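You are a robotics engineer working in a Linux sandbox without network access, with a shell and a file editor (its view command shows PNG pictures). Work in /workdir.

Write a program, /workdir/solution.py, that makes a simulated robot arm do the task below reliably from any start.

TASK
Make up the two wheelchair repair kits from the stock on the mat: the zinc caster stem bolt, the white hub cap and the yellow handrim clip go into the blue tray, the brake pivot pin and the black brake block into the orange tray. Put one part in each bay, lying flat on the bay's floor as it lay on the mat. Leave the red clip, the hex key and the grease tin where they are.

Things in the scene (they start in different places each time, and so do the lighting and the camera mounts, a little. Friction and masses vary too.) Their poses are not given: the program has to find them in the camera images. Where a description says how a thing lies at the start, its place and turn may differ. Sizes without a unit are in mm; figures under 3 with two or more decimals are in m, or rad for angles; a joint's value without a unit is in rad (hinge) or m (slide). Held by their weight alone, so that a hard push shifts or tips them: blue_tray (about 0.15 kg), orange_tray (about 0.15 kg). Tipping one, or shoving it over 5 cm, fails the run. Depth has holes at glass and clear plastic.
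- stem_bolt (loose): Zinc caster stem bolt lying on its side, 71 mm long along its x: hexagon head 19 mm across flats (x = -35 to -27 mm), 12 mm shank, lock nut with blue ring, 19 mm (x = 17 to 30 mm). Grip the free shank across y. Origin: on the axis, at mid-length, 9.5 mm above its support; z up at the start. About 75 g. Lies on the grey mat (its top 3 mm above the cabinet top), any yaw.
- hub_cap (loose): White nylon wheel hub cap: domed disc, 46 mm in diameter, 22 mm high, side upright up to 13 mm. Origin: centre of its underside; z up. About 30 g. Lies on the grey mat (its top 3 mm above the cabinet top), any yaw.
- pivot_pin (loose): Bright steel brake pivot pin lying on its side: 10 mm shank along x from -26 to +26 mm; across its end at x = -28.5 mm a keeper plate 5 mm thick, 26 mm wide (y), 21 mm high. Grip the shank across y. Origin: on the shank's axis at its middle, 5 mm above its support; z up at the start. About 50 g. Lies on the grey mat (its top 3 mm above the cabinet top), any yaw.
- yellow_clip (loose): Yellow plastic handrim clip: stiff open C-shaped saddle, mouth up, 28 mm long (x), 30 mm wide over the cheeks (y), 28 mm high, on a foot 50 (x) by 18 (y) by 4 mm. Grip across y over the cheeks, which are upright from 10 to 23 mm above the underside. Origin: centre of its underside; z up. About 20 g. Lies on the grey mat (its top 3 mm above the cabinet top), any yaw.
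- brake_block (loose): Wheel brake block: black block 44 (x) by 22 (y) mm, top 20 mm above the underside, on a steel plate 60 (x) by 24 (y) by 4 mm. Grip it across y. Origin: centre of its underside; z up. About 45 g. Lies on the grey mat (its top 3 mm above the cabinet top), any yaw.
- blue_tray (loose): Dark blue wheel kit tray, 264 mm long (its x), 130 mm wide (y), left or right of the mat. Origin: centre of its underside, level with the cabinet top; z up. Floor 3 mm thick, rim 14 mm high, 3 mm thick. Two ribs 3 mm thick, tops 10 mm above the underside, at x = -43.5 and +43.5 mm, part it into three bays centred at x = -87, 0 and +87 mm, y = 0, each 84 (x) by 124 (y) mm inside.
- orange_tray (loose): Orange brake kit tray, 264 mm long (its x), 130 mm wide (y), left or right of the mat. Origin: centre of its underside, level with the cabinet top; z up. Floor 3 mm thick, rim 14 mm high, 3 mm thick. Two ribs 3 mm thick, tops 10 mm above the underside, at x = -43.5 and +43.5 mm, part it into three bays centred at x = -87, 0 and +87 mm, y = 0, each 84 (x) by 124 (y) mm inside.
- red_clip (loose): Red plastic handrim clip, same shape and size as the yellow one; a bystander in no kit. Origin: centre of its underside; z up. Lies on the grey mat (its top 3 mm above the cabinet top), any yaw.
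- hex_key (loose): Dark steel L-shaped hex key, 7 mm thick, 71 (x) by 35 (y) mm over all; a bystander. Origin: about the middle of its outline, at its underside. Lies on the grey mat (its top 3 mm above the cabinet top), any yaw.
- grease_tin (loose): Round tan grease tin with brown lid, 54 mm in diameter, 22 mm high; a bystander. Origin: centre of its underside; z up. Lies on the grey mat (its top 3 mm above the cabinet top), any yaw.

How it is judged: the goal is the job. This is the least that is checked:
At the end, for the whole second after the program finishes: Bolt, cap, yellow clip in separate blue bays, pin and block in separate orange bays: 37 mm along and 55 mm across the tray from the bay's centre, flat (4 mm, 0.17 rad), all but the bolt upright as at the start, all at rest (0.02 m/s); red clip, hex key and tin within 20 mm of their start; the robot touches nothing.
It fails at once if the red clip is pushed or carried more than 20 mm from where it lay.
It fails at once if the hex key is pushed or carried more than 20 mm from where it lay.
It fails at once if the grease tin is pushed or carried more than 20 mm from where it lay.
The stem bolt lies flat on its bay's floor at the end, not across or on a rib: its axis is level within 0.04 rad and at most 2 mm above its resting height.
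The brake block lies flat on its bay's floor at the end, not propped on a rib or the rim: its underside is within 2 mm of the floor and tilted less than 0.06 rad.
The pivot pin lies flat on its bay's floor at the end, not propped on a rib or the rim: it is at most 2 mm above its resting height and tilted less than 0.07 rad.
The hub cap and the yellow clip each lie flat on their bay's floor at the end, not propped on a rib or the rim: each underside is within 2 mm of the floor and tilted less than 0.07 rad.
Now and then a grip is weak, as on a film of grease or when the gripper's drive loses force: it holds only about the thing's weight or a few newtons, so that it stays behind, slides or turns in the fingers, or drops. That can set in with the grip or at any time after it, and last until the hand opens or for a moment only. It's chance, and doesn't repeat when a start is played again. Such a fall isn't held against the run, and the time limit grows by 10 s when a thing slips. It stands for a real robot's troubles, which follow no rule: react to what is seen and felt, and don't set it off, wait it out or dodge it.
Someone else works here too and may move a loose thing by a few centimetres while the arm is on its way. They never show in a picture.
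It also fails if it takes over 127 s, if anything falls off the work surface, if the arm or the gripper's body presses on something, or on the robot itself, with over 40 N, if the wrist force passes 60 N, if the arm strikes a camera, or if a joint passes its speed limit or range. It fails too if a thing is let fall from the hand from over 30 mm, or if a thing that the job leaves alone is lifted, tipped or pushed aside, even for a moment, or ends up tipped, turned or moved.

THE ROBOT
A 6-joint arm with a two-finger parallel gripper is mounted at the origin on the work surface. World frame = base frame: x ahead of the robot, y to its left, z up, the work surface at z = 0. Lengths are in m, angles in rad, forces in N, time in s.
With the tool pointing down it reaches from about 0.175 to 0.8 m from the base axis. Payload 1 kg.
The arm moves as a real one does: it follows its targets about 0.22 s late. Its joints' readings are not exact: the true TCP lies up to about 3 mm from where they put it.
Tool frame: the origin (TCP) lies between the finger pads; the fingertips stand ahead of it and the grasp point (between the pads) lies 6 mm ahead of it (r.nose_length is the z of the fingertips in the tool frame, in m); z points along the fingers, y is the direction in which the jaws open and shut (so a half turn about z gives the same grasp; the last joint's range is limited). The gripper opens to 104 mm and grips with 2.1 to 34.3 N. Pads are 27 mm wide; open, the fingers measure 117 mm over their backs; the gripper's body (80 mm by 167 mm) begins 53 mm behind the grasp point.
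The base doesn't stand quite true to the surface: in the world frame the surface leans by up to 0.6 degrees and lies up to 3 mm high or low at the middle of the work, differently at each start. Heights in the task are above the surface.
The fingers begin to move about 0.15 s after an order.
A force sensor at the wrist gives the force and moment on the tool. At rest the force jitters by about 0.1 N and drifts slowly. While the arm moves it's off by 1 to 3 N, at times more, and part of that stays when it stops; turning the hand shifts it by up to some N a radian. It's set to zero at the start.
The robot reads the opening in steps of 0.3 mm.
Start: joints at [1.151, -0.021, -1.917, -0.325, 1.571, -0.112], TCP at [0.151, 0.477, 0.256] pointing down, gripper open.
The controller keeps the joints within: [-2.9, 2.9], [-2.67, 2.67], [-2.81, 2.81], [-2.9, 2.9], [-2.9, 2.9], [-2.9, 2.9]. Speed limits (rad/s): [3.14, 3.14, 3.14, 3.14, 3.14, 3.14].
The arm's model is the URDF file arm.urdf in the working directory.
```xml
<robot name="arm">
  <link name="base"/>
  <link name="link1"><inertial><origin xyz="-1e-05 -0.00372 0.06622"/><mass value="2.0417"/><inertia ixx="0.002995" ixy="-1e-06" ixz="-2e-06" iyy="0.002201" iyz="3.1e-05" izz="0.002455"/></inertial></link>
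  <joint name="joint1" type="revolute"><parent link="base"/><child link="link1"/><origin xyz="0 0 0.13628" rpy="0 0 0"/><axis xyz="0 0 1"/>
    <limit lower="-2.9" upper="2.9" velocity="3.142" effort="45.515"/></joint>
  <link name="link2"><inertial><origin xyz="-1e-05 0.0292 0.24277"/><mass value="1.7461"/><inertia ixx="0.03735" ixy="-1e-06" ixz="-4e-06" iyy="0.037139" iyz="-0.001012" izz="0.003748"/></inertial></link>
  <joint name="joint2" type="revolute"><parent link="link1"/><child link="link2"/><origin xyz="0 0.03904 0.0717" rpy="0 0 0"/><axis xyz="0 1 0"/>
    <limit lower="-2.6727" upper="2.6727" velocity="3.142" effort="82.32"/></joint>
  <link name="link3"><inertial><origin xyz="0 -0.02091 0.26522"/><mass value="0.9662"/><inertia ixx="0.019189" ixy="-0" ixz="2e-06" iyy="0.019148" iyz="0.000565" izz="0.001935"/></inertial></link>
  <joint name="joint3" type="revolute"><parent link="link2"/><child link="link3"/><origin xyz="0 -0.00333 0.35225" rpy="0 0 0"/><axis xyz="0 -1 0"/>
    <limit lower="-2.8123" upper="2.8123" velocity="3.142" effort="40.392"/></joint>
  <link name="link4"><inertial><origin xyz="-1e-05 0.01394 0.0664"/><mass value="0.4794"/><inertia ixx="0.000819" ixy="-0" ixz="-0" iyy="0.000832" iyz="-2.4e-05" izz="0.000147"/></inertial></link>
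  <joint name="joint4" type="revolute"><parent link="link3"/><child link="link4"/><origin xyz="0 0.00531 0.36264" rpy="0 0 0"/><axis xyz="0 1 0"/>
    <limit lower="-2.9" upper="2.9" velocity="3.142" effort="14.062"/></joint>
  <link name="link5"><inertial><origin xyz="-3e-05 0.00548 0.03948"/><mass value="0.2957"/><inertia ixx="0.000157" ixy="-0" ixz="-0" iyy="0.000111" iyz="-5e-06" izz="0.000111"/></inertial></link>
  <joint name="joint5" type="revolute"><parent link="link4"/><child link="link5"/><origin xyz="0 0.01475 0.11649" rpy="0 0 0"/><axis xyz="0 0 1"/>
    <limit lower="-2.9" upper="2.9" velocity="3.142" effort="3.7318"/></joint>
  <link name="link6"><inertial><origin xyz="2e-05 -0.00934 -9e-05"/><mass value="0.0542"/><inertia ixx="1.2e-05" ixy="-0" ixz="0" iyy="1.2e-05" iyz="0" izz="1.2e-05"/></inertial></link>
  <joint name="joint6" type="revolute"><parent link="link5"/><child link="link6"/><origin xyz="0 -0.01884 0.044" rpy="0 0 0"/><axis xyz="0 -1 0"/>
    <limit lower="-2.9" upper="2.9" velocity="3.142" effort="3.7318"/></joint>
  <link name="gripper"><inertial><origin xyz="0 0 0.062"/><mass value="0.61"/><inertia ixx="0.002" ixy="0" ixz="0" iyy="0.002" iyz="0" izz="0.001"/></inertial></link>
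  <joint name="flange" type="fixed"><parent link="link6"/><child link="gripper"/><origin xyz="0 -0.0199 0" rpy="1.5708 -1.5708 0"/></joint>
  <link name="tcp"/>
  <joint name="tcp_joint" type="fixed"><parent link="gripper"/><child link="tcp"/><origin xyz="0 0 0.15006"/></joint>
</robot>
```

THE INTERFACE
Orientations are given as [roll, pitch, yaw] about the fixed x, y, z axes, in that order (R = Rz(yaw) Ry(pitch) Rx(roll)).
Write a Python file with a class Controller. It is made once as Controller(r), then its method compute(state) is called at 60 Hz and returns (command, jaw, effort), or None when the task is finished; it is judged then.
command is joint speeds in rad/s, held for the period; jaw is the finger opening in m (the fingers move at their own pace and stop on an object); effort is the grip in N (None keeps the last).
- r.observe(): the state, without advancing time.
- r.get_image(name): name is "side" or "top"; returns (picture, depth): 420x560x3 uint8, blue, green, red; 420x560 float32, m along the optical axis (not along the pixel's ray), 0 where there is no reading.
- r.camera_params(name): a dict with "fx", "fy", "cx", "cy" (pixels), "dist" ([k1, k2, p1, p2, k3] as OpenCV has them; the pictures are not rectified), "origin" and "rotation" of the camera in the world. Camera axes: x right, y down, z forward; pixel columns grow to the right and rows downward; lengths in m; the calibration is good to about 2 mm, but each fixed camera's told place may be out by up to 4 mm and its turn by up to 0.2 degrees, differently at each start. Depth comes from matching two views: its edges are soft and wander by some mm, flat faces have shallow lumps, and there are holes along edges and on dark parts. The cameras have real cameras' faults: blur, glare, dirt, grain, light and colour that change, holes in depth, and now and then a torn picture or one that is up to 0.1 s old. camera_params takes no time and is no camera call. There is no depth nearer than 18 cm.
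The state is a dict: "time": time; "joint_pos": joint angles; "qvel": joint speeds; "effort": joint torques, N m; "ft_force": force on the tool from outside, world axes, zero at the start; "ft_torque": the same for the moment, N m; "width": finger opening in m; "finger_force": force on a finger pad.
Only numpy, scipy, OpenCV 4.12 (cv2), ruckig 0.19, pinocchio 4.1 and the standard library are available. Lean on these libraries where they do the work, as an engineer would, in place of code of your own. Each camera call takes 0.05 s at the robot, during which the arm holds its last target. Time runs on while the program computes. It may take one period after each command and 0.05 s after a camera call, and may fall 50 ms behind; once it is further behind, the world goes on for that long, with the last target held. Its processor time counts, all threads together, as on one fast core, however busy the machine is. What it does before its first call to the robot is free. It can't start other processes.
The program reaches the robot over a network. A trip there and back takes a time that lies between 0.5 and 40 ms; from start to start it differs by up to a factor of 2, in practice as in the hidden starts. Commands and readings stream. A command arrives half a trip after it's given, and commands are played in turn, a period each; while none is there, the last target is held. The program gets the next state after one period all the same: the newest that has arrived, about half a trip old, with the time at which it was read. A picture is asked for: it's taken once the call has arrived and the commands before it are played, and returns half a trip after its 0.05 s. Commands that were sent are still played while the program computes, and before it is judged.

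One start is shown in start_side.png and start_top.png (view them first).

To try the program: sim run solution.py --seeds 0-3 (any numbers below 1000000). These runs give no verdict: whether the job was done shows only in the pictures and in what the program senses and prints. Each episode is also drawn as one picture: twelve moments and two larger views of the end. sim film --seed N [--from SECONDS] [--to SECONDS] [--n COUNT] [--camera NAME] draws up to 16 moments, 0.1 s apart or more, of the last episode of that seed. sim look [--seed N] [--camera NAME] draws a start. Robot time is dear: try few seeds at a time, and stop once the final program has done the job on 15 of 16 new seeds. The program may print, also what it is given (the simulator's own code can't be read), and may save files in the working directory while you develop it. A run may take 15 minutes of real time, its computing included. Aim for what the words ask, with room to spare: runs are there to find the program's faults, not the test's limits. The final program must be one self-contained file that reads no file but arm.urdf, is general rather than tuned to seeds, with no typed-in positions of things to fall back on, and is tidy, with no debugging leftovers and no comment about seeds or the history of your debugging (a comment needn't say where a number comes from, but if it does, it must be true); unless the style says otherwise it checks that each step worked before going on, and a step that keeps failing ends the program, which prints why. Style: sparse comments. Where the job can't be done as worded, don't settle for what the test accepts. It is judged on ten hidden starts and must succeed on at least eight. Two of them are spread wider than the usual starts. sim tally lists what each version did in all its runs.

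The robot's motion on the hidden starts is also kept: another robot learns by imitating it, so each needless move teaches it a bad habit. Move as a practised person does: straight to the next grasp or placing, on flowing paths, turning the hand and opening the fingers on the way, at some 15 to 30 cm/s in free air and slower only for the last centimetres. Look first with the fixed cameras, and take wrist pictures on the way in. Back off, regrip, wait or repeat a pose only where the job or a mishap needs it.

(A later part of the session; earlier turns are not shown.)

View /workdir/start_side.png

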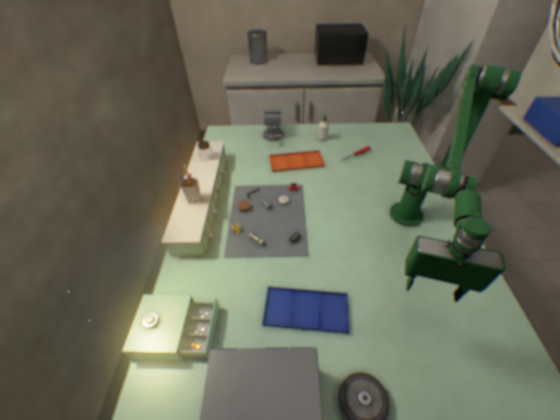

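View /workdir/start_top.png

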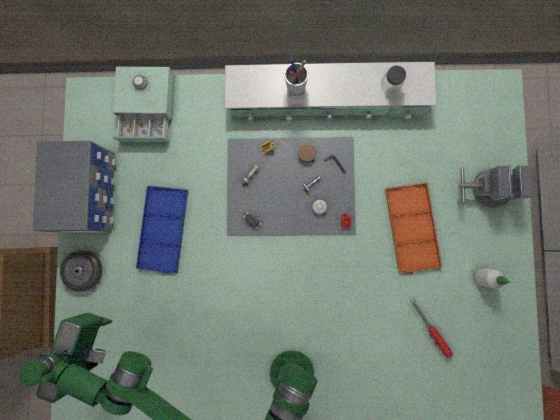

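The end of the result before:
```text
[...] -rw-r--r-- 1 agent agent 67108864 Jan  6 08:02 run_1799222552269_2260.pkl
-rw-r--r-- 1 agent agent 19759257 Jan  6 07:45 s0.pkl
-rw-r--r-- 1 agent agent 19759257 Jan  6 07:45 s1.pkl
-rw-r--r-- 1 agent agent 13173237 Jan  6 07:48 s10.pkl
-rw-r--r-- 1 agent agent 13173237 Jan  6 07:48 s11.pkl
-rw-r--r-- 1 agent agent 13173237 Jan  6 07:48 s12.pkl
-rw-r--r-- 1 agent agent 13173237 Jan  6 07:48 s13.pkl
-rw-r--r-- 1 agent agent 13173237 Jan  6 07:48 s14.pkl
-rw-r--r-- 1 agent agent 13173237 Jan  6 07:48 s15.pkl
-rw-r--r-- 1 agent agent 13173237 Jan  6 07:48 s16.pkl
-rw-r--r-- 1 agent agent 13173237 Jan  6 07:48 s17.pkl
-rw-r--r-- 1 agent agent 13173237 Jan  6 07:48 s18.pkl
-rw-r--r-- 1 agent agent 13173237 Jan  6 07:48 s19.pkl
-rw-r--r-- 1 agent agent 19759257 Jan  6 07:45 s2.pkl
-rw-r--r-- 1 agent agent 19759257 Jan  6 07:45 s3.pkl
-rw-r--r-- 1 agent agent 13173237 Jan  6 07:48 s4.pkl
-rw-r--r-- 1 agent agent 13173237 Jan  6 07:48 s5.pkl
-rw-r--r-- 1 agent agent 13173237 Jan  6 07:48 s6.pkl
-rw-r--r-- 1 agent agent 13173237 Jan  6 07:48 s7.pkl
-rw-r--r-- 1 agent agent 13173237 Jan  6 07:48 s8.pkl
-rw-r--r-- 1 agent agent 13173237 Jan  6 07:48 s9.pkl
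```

```bash
cd /workdir; cat > dev/show.py <<'E'
import pickle,sys,numpy as np
np.set_printoptions(precision=1,suppress=True,linewidth=200,floatmode='fixed')
d=pickle.load(open(f'data/r{sys.argv[1]}.pkl','rb')); a,b=map(float,sys.argv[2:4]); k=int(sys.argv[4]) if len(sys.argv)>4 else 2
for l in [l for l in d['log'] if a<=l['time']<=b][::k]:
    print('%.2f'%l['time'],'cmd',l['cmd'][[0,1,3]]*1e3,'%.2f'%l['cmd'][2],'reach %.1f'%(l['reached']*1e3),'p',l['p']*1e3-[0,0,17],'F',l['ft_force'],'jaw %.0f w %.1f ff %.1f cpu %.0f'%(l['jaw']*1e3,l['width']*1e3,l['finger_force'],l['cpu']*1e3))
E
python3 dev/show.py 3 4.2 6.6 3; echo; python3 dev/show.py 3 8.7 10.3 3; echo; python3 dev/show.py 3 22.7 23.8 3;  echo; python3 dev/show.py 3 26.2 27.4 3
```

```text
4.20 cmd [579.6 -75.0   8.1] 2.47 reach 13.6 p [579.8 -73.1  16.4] F [ 0.3  0.0 -0.5] jaw 40 w 40.0 ff 0.0 cpu 0
4.25 cmd [579.6 -75.0   7.7] 2.47 reach 12.0 p [580.2 -73.1  14.7] F [-0.5 -0.2 -0.4] jaw 40 w 40.0 ff 0.0 cpu 0
4.30 cmd [579.6 -75.0   7.3] 2.47 reach 10.7 p [580.4 -73.0  13.4] F [-0.4 -0.1 -0.2] jaw 40 w 40.0 ff 0.0 cpu 0
4.35 cmd [579.6 -75.0   6.9] 2.47 reach 9.8 p [580.6 -72.9  12.4] F [-1.0 -0.5 -0.6] jaw 40 w 40.0 ff 0.0 cpu 0
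4.40 cmd [579.6 -75.0   6.5] 2.47 reach 9.0 p [580.8 -72.8  11.7] F [-0.7 -0.3 -0.1] jaw 40 w 40.0 ff 0.0 cpu 0
4.45 cmd [579.6 -75.0   6.1] 2.47 reach 8.4 p [580.9 -72.6  11.0] F [-1.0 -0.2  0.1] jaw 40 w 40.0 ff 0.0 cpu 0
4.50 cmd [579.6 -75.0   5.7] 2.47 reach 7.9 p [580.9 -72.3  10.4] F [-1.0 -0.1 -0.1] jaw 40 w 40.0 ff 0.0 cpu 0
4.55 cmd [579.6 -75.0   5.3] 2.47 reach 7.4 p [581.0 -72.0   9.9] F [-0.8  0.0 -0.1] jaw 40 w 40.0 ff 0.0 cpu 0
4.60 cmd [579.6 -75.0   4.9] 2.47 reach 6.9 p [581.1 -71.6   9.4] F [-0.7 -0.2  0.0] jaw 40 w 40.0 ff 0.0 cpu 0
4.65 cmd [579.6 -75.0   4.5] 2.47 reach 6.5 p [581.0 -71.9   8.9] F [-0.7  0.1 -0.1] jaw 40 w 40.0 ff 0.0 cpu 0
4.70 cmd [579.6 -75.0   4.1] 2.47 reach 6.0 p [580.9 -72.3   8.5] F [-0.7  0.1  0.0] jaw 40 w 40.0 ff 0.0 cpu 0
4.75 cmd [579.6 -75.0   3.7] 2.47 reach 5.6 p [581.0 -72.4   8.0] F [-0.6  0.1 -0.3] jaw 40 w 40.0 ff 0.0 cpu 0
4.80 cmd [579.6 -75.0   3.3] 2.47 reach 5.2 p [580.9 -72.7   7.6] F [-0.8  0.1 -0.6] jaw 40 w 40.0 ff 0.0 cpu 0
4.85 cmd [579.6 -75.0   2.9] 2.47 reach 4.8 p [580.9 -72.9   7.2] F [-0.9  0.5 -0.5] jaw 40 w 40.0 ff 0.0 cpu 0
4.90 cmd [579.6 -75.0   2.5] 2.47 reach 4.4 p [580.9 -73.1   6.8] F [-1.0  0.2 -0.3] jaw 40 w 40.0 ff 0.0 cpu 0
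4.95 cmd [579.6 -75.0   2.1] 2.47 reach 4.0 p [580.8 -73.3   6.4] F [-1.1  0.1 -0.3] jaw 40 w 40.0 ff 0.0 cpu 0
5.00 cmd [579.6 -75.0   1.7] 2.47 reach 3.6 p [580.8 -73.4   6.0] F [-0.9 -0.0 -0.6] jaw 40 w 40.0 ff 0.0 cpu 0
5.05 cmd [579.6 -75.0   1.3] 2.47 reach 3.2 p [580.8 -73.5   5.6] F [-0.6 -0.1 -0.6] jaw 40 w 40.0 ff 0.0 cpu 0
5.10 cmd [579.6 -75.0   0.9] 2.47 reach 2.8 p [580.8 -73.6   5.2] F [-0.5 -0.2 -0.3] jaw 40 w 40.0 ff 0.0 cpu 0
5.15 cmd [579.6 -75.0   0.5] 2.47 reach 2.4 p [580.8 -73.6   4.8] F [-0.4 -0.0 -0.4] jaw 40 w 40.0 ff 0.0 cpu 0
5.20 cmd [579.6 -75.0   0.1] 2.47 reach 2.0 p [580.8 -73.6   4.4] F [-0.6 -0.0 -0.6] jaw 40 w 40.0 ff 0.0 cpu 0
5.25 cmd [579.6 -75.0  -0.3] 2.47 reach 1.6 p [580.8 -73.7   4.0] F [-0.5 -0.0 -0.5] jaw 40 w 40.0 ff 0.0 cpu 0
5.30 cmd [579.6 -75.0  -0.7] 2.47 reach 1.2 p [580.8 -73.7   3.6] F [-0.5  0.1 -0.6] jaw 40 w 40.0 ff 0.0 cpu 0
5.35 cmd [579.6 -75.0  -1.1] 2.47 reach 0.8 p [580.8 -73.7   3.2] F [-0.3  0.2 -0.4] jaw 40 w 40.0 ff 0.0 cpu 0
5.40 cmd [579.6 -75.0  -1.5] 2.47 reach 0.4 p [580.8 -73.7   2.8] F [-0.5  0.1 -0.2] jaw 40 w 40.0 ff 0.0 cpu 0
5.45 cmd [579.6 -75.0  -1.9] 2.47 reach -0.0 p [580.8 -73.7   2.3] F [-0.3 -0.0 -0.2] jaw 40 w 40.0 ff 0.0 cpu 0
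5.50 cmd [579.6 -75.0  -2.3] 2.47 reach -0.4 p [580.9 -73.7   2.1] F [-2.8  0.1  2.3] jaw 40 w 40.0 ff 1.4 cpu 0
5.55 cmd [579.6 -75.0  -0.0] 2.47 reach -0.8 p [580.9 -73.7   2.1] F [-5.3  0.4  5.2] jaw 0 w 40.0 ff 2.9 cpu 21
5.65 cmd [579.6 -75.0   0.6] 2.47 reach -1.2 p [581.0 -73.7   2.0] F [-6.9  0.8  6.9] jaw 0 w 40.0 ff 3.6 cpu 0
5.70 cmd [579.6 -75.0   0.9] 2.47 reach -1.3 p [581.2 -73.3   2.1] F [-2.1  2.1  2.8] jaw 0 w 38.9 ff 1.3 cpu 0
5.75 cmd [579.6 -75.0   0.9] 2.47 reach -0.8 p [581.2 -73.6   2.1] F [0.3 0.8 0.5] jaw 0 w 30.1 ff 0.3 cpu 0
5.80 cmd [579.6 -75.0   0.9] 2.47 reach -0.3 p [581.2 -73.7   2.1] F [ 0.1 -0.1  0.7] jaw 0 w 17.8 ff 0.6 cpu 0
5.85 cmd [579.6 -75.0   0.9] 2.47 reach 0.1 p [581.2 -73.4   2.1] F [-0.3  0.7  1.4] jaw 0 w 9.6 ff 16.1 cpu 0
5.90 cmd [579.6 -75.0   1.0] 2.47 reach 0.4 p [581.1 -73.5   2.1] F [0.2 0.6 0.6] jaw 0 w 9.6 ff 16.1 cpu 0
5.95 cmd [579.6 -75.0   1.5] 2.47 reach 0.6 p [580.9 -73.6   2.1] F [0.3 0.3 0.3] jaw 0 w 9.6 ff 16.1 cpu 0
6.00 cmd [579.6 -75.0   3.4] 2.47 reach 0.7 p [580.8 -73.7   2.1] F [-0.4  0.2 -0.3] jaw 0 w 9.6 ff 16.0 cpu 0
6.05 cmd [579.6 -75.0   7.3] 2.47 reach 0.8 p [580.6 -73.7   2.2] F [-0.6 -0.0 -0.7] jaw 0 w 9.6 ff 16.0 cpu 0
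6.10 cmd [579.6 -75.0  13.2] 2.47 reach 1.3 p [580.5 -73.7   2.7] F [-0.4 -0.1 -1.1] jaw 0 w 9.6 ff 16.0 cpu 0
6.15 cmd [579.5 -74.7  20.4] 2.47 reach 2.4 p [580.5 -73.7   4.2] F [-0.7 -0.1 -1.2] jaw 0 w 9.6 ff 16.0 cpu 0
6.20 cmd [579.4 -73.8  28.1] 2.47 reach 4.8 p [580.5 -73.7   6.8] F [-0.8 -0.7 -1.0] jaw 0 w 9.6 ff 16.0 cpu 1
6.25 cmd [578.9 -71.5  35.5] 2.46 reach 8.5 p [580.4 -73.7  10.7] F [-0.9  0.3 -0.8] jaw 0 w 9.6 ff 16.0 cpu 0
6.30 cmd [578.3 -67.7  41.8] 2.45 reach 13.5 p [580.4 -73.7  15.7] F [-0.8  0.1 -0.8] jaw 0 w 9.6 ff 16.0 cpu 0
6.35 cmd [577.3 -62.2  46.3] 2.44 reach 19.4 p [580.3 -73.6  21.6] F [-0.8  1.0 -1.6] jaw 0 w 9.6 ff 16.0 cpu 0
6.40 cmd [576.0 -55.2  48.6] 2.42 reach 25.7 p [580.2 -73.3  28.1] F [-0.1  0.8 -1.7] jaw 0 w 9.6 ff 16.0 cpu 0
6.45 cmd [574.4 -46.5  49.4] 2.41 reach 31.8 p [580.0 -73.2  34.6] F [-0.5 -2.9 -0.6] jaw 0 w 9.6 ff 16.0 cpu 0
6.50 cmd [572.6 -36.3  49.5] 2.38 reach 37.1 p [580.0 -68.3  40.2] F [-0.7 -0.3 -0.0] jaw 0 w 9.6 ff 16.0 cpu 0
6.55 cmd [570.5 -24.5  49.5] 2.36 reach 41.1 p [579.2 -62.9  44.3] F [-0.9 -0.0 -0.7] jaw 0 w 9.6 ff 16.0 cpu 0
6.60 cmd [568.1 -11.5  49.5] 2.33 reach 44.0 p [578.0 -56.6  47.2] F [-0.1 -0.4  0.9] jaw 0 w 9.6 ff 16.0 cpu 0

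8.70 cmd [495.9 389.4   3.5] 1.43 reach 10.5 p [495.5 390.2  12.4] F [-0.2  0.1 -0.9] jaw 0 w 9.6 ff 16.0 cpu 0
8.75 cmd [495.9 389.4   3.1] 1.43 reach 8.4 p [495.6 390.4  10.1] F [-0.4  0.3 -1.1] jaw 0 w 9.6 ff 16.0 cpu 0
8.80 cmd [495.9 389.4   2.7] 1.43 reach 6.8 p [495.7 390.6   8.4] F [-0.4  0.1 -0.8] jaw 0 w 9.6 ff 16.0 cpu 0
8.85 cmd [495.9 389.4   2.3] 1.43 reach 5.6 p [495.9 390.7   7.2] F [-0.3 -0.0 -0.9] jaw 0 w 9.6 ff 16.0 cpu 0
8.90 cmd [495.9 389.4   1.9] 1.43 reach 4.7 p [496.1 390.6   6.2] F [-0.1 -0.2 -1.0] jaw 0 w 9.6 ff 16.0 cpu 0
8.95 cmd [495.9 389.4   1.5] 1.43 reach 4.0 p [496.3 390.4   5.5] F [-0.1  0.0 -0.7] jaw 0 w 9.6 ff 16.0 cpu 0
9.00 cmd [495.9 389.4   1.1] 1.43 reach 3.3 p [496.6 390.2   4.9] F [ 0.3 -0.2 -0.9] jaw 0 w 9.6 ff 16.0 cpu 0
9.05 cmd [495.9 389.4   0.7] 1.43 reach 2.8 p [496.9 389.8   4.3] F [-0.1  0.4 -1.1] jaw 0 w 9.6 ff 16.0 cpu 0
9.10 cmd [495.9 389.4   0.3] 1.43 reach 2.3 p [497.3 389.3   3.8] F [ 0.5 -0.0 -0.8] jaw 0 w 9.6 ff 16.0 cpu 0
9.15 cmd [495.9 389.4  -0.1] 1.43 reach 1.8 p [497.3 389.4   3.3] F [ 0.2 -0.3 -0.7] jaw 0 w 9.6 ff 16.0 cpu 0
9.20 cmd [495.9 389.4  -0.5] 1.43 reach 1.4 p [496.7 390.1   2.8] F [-0.3 -0.1 -0.9] jaw 0 w 9.6 ff 16.0 cpu 0
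9.25 cmd [495.9 389.4  -0.9] 1.43 reach 1.0 p [496.8 390.4   2.7] F [-0.7 -0.3  0.6] jaw 0 w 9.6 ff 16.2 cpu 0
9.30 cmd [495.9 389.4  -1.3] 1.43 reach 0.5 p [496.9 390.6   2.7] F [-0.9 -0.7  1.7] jaw 0 w 9.6 ff 16.5 cpu 0
9.35 cmd [495.9 389.4  -1.7] 1.43 reach 0.1 p [497.1 390.9   2.7] F [-1.3 -0.7  2.3] jaw 0 w 9.6 ff 16.8 cpu 0
9.40 cmd [495.9 389.4  -2.1] 1.43 reach -0.3 p [497.2 391.1   2.6] F [-1.3 -1.1  3.4] jaw 0 w 9.6 ff 17.0 cpu 0
9.45 cmd [495.9 389.4  -2.5] 1.43 reach -0.7 p [497.4 391.4   2.6] F [-1.5 -1.5  4.7] jaw 0 w 9.6 ff 17.1 cpu 0
9.50 cmd [495.9 389.4  -0.4] 1.43 reach -1.1 p [497.5 391.6   2.6] F [-1.4 -1.7  6.2] jaw 24 w 9.6 ff 17.5 cpu 0
9.60 cmd [495.9 389.4  -0.4] 1.43 reach -1.5 p [497.7 391.9   2.6] F [-1.6 -1.6  6.2] jaw 24 w 9.6 ff 17.5 cpu 4
9.65 cmd [495.9 389.4  -0.4] 1.43 reach -1.9 p [497.7 392.0   2.6] F [-1.5 -1.6  6.0] jaw 24 w 9.6 ff 17.4 cpu 3
9.70 cmd [495.9 389.4  -0.4] 1.43 reach -1.4 p [496.9 393.1   2.6] F [-2.1  0.3  5.3] jaw 24 w 15.6 ff 2.7 cpu 12
9.75 cmd [495.9 389.4  -0.1] 1.43 reach -1.1 p [496.2 394.0   2.5] F [-1.4 -0.9  6.1] jaw 24 w 20.8 ff 3.0 cpu 0
9.80 cmd [495.9 389.4   1.2] 1.43 reach -0.9 p [495.6 394.5   2.5] F [-2.0 -0.9  6.2] jaw 24 w 22.5 ff 3.2 cpu 0
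9.85 cmd [495.9 389.4   4.4] 1.43 reach -0.7 p [495.5 394.7   2.5] F [-1.8 -1.0  6.4] jaw 24 w 23.3 ff 3.3 cpu 1
9.90 cmd [495.9 389.4   9.8] 1.43 reach -0.4 p [495.4 394.7   2.6] F [-0.5 -0.3  4.7] jaw 24 w 23.6 ff 2.4 cpu 0
9.95 cmd [495.9 389.3  17.2] 1.43 reach 0.5 p [495.0 394.3   2.7] F [0.6 0.3 1.8] jaw 24 w 23.6 ff 1.0 cpu 0
10.00 cmd [496.1 388.7  25.8] 1.43 reach 2.4 p [494.2 393.5   3.1] F [-0.2 -0.2 -1.3] jaw 24 w 23.6 ff 0.0 cpu 0
10.05 cmd [496.7 387.0  34.8] 1.43 reach 5.8 p [493.7 393.1   5.6] F [-0.2  0.6 -1.6] jaw 24 w 23.6 ff 0.0 cpu 0
10.10 cmd [497.8 383.8  43.5] 1.43 reach 10.7 p [494.0 392.6  10.5] F [ 0.2  0.3 -0.9] jaw 24 w 23.6 ff 0.0 cpu 0
10.15 cmd [499.3 379.0  51.0] 1.43 reach 17.0 p [494.6 391.9  17.1] F [-0.3 -0.1 -1.0] jaw 24 w 23.6 ff 0.0 cpu 0
10.20 cmd [501.4 372.8  56.7] 1.43 reach 24.2 p [495.2 391.1  24.6] F [-0.5  0.2 -0.3] jaw 24 w 23.6 ff 0.0 cpu 0
10.25 cmd [504.0 364.9  60.1] 1.44 reach 31.7 p [496.0 389.5  32.6] F [ 0.1 -0.5 -0.4] jaw 24 w 23.6 ff 0.0 cpu 0
10.30 cmd [507.1 355.6  61.6] 1.44 reach 39.1 p [497.4 386.5  40.1] F [-0.8 -0.4  0.5] jaw 44 w 23.6 ff 0.0 cpu 0

22.71 cmd [478.6  50.1   0.8] 1.08 reach 4.1 p [479.1  50.3   5.3] F [ 0.1 -0.2  0.1] jaw 42 w 41.9 ff 0.0 cpu 0
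22.76 cmd [478.6  50.1   0.4] 1.08 reach 3.2 p [479.2  50.6   4.4] F [ 0.5  0.2 -0.2] jaw 42 w 41.9 ff 0.0 cpu 0
22.81 cmd [478.6  50.1  -0.0] 1.08 reach 2.5 p [479.3  50.9   3.7] F [ 0.1 -0.0 -0.4] jaw 42 w 41.9 ff 0.0 cpu 0
22.86 cmd [478.6  50.1  -0.4] 1.08 reach 1.8 p [479.4  51.2   3.1] F [ 0.3 -0.1 -0.6] jaw 42 w 41.9 ff 0.0 cpu 0
22.91 cmd [478.6  50.1  -0.8] 1.08 reach 1.3 p [479.4  51.4   2.6] F [ 0.2  0.1 -0.2] jaw 42 w 41.9 ff 0.0 cpu 0
22.96 cmd [478.6  50.1  -1.2] 1.08 reach 0.8 p [479.4  51.6   2.0] F [ 0.3 -0.2  0.1] jaw 42 w 41.9 ff 0.0 cpu 0
23.01 cmd [478.6  50.1  -1.6] 1.08 reach 0.3 p [479.4  51.9   1.6] F [ 0.6 -0.4 -0.3] jaw 42 w 41.9 ff 0.0 cpu 0
23.06 cmd [478.6  50.1  -2.0] 1.08 reach -0.1 p [479.5  51.9   1.3] F [-2.7 -0.0  3.7] jaw 42 w 41.9 ff 2.1 cpu 0
23.16 cmd [478.6  50.1   0.6] 1.08 reach -0.6 p [479.6  52.0   1.2] F [-6.5 -1.0  8.1] jaw 0 w 41.9 ff 4.2 cpu 6
23.21 cmd [478.6  50.1   1.7] 1.08 reach -1.0 p [479.6  52.0   1.2] F [-7.2 -0.5  8.8] jaw 0 w 41.9 ff 4.5 cpu 0
23.26 cmd [478.6  50.1   3.0] 1.08 reach -0.7 p [480.0  52.1   1.4] F [0.6 0.1 0.6] jaw 0 w 38.6 ff 0.2 cpu 0
23.31 cmd [478.6  50.1   3.4] 1.08 reach -0.2 p [480.0  51.4   1.4] F [ 1.5 -0.3  0.5] jaw 0 w 28.5 ff 0.4 cpu 0
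23.36 cmd [478.6  50.1   3.4] 1.08 reach 0.7 p [479.7  50.7   1.4] F [ 0.6 -1.0 -0.2] jaw 0 w 15.3 ff 0.0 cpu 0
23.41 cmd [478.6  50.1   3.4] 1.08 reach 1.5 p [479.4  51.4   1.8] F [ 0.2 -0.6 -1.4] jaw 0 w 11.5 ff 16.0 cpu 0
23.46 cmd [478.6  50.1   3.5] 1.08 reach 2.2 p [479.4  51.6   2.4] F [ 0.3 -0.0 -1.3] jaw 0 w 11.5 ff 16.0 cpu 0
23.51 cmd [478.6  50.1   4.4] 1.08 reach 2.6 p [479.4  51.9   2.9] F [-0.0 -0.3 -1.4] jaw 0 w 11.5 ff 16.0 cpu 0
23.56 cmd [478.6  50.1   6.9] 1.08 reach 2.9 p [479.5  52.6   3.4] F [ 0.2  0.7 -1.2] jaw 0 w 11.5 ff 16.0 cpu 0
23.61 cmd [478.6  50.1  11.6] 1.08 reach 3.2 p [479.4  52.6   4.0] F [ 0.3 -0.3 -1.4] jaw 0 w 11.5 ff 16.0 cpu 0
23.66 cmd [478.6  50.1  18.0] 1.08 reach 3.8 p [479.4  53.1   5.0] F [ 0.4  0.2 -1.2] jaw 0 w 11.5 ff 16.0 cpu 0
23.71 cmd [478.7  49.7  25.4] 1.08 reach 5.4 p [479.3  53.0   6.8] F [-0.0 -0.3 -1.5] jaw 0 w 11.5 ff 16.0 cpu 0
23.76 cmd [478.9  48.3  33.0] 1.09 reach 8.3 p [479.3  53.0   9.8] F [ 0.6 -0.2 -1.5] jaw 0 w 11.5 ff 16.0 cpu 0

26.21 cmd [ 483.6 -346.2    3.6] 1.61 reach 6.2 p [ 486.7 -343.5    7.7] F [ 0.2  0.0 -1.3] jaw 0 w 11.5 ff 16.0 cpu 0
26.26 cmd [ 483.6 -346.2    3.2] 1.61 reach 5.5 p [ 486.5 -343.9    7.0] F [ 0.1  0.1 -0.7] jaw 0 w 11.5 ff 16.0 cpu 0
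26.31 cmd [ 483.6 -346.2    2.8] 1.61 reach 5.0 p [ 486.1 -344.5    6.5] F [ 0.2 -0.2 -1.3] jaw 0 w 11.5 ff 16.0 cpu 0
26.36 cmd [ 483.6 -346.2    2.4] 1.61 reach 4.5 p [ 486.2 -344.5    6.0] F [ 0.2  0.1 -1.3] jaw 0 w 11.5 ff 16.0 cpu 0
26.41 cmd [ 483.6 -346.2    2.0] 1.61 reach 4.0 p [ 486.1 -344.6    5.5] F [ 0.2 -0.2 -1.0] jaw 0 w 11.5 ff 16.0 cpu 0
26.46 cmd [ 483.6 -346.2    1.6] 1.61 reach 3.5 p [ 486.0 -344.8    5.0] F [ 0.1  0.1 -1.1] jaw 0 w 11.5 ff 16.0 cpu 0
26.51 cmd [ 483.6 -346.2    1.2] 1.61 reach 3.1 p [ 485.8 -345.0    4.5] F [-0.2  0.2 -1.2] jaw 0 w 11.5 ff 16.0 cpu 0
26.56 cmd [ 483.6 -346.2    0.8] 1.61 reach 2.7 p [ 485.7 -345.1    4.1] F [-0.2  0.1 -1.1] jaw 0 w 11.5 ff 16.0 cpu 0
26.61 cmd [ 483.6 -346.2    0.4] 1.61 reach 2.3 p [ 485.6 -345.3    3.7] F [-0.0 -0.1 -1.1] jaw 0 w 11.5 ff 16.0 cpu 0
26.66 cmd [ 483.6 -346.2    0.0] 1.61 reach 1.9 p [ 485.5 -345.4    3.3] F [ 0.0  0.3 -1.0] jaw 0 w 11.5 ff 16.0 cpu 0
26.71 cmd [ 483.6 -346.2   -0.4] 1.61 reach 1.5 p [ 485.5 -345.5    2.9] F [ 0.1  0.1 -1.0] jaw 0 w 11.5 ff 16.0 cpu 0
26.76 cmd [ 483.6 -346.2   -0.8] 1.61 reach 1.1 p [ 485.4 -345.5    2.5] F [ 0.1 -0.0 -1.3] jaw 0 w 11.5 ff 16.0 cpu 0
26.81 cmd [ 483.6 -346.2   -1.2] 1.61 reach 0.7 p [ 485.4 -345.6    2.0] F [ 0.2 -0.1 -1.1] jaw 0 w 11.5 ff 16.0 cpu 0
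26.86 cmd [ 483.6 -346.2   -1.6] 1.61 reach 0.2 p [ 485.4 -345.6    1.6] F [-0.2 -0.2 -1.2] jaw 0 w 11.5 ff 16.0 cpu 0
26.91 cmd [ 483.6 -346.2   -2.0] 1.61 reach -0.2 p [ 485.3 -345.6    1.2] F [ 0.1 -0.1 -1.0] jaw 0 w 11.5 ff 16.0 cpu 0
27.01 cmd [ 483.6 -346.2   -0.2] 1.61 reach -0.6 p [ 485.4 -345.7    0.7] F [-0.0  0.1 -0.6] jaw 26 w 11.5 ff 16.0 cpu 2
27.06 cmd [ 483.6 -346.2   -0.2] 1.61 reach -1.0 p [ 485.4 -345.7    0.7] F [ 0.1 -0.0 -0.9] jaw 26 w 11.5 ff 16.0 cpu 3
27.11 cmd [ 483.6 -346.2   -0.2] 1.61 reach -0.9 p [ 485.5 -345.7    0.7] F [ 0.1 -0.0 -0.5] jaw 26 w 14.8 ff 0.0 cpu 0
27.16 cmd [ 483.6 -346.2   -0.0] 1.61 reach -0.6 p [ 485.6 -345.8    0.9] F [-0.1 -0.3 -0.4] jaw 26 w 21.6 ff 0.0 cpu 0
27.21 cmd [ 483.6 -346.2    0.9] 1.61 reach -0.5 p [ 485.6 -345.8    0.8] F [-0.0 -0.1 -0.4] jaw 26 w 24.1 ff 0.0 cpu 0
27.26 cmd [ 483.6 -346.2    3.4] 1.61 reach -0.3 p [ 485.5 -345.8    0.8] F [-0.1 -0.1 -0.6] jaw 26 w 24.9 ff 0.0 cpu 0
27.31 cmd [ 483.6 -346.2    8.1] 1.61 reach -0.2 p [ 485.4 -345.6    0.6] F [-0.2 -0.1 -0.5] jaw 26 w 25.2 ff 0.0 cpu 0
27.36 cmd [ 483.7 -346.2   14.8] 1.61 reach 0.5 p [ 485.2 -345.5    1.0] F [-0.2 -0.1 -0.8] jaw 26 w 25.5 ff 0.0 cpu 0
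```

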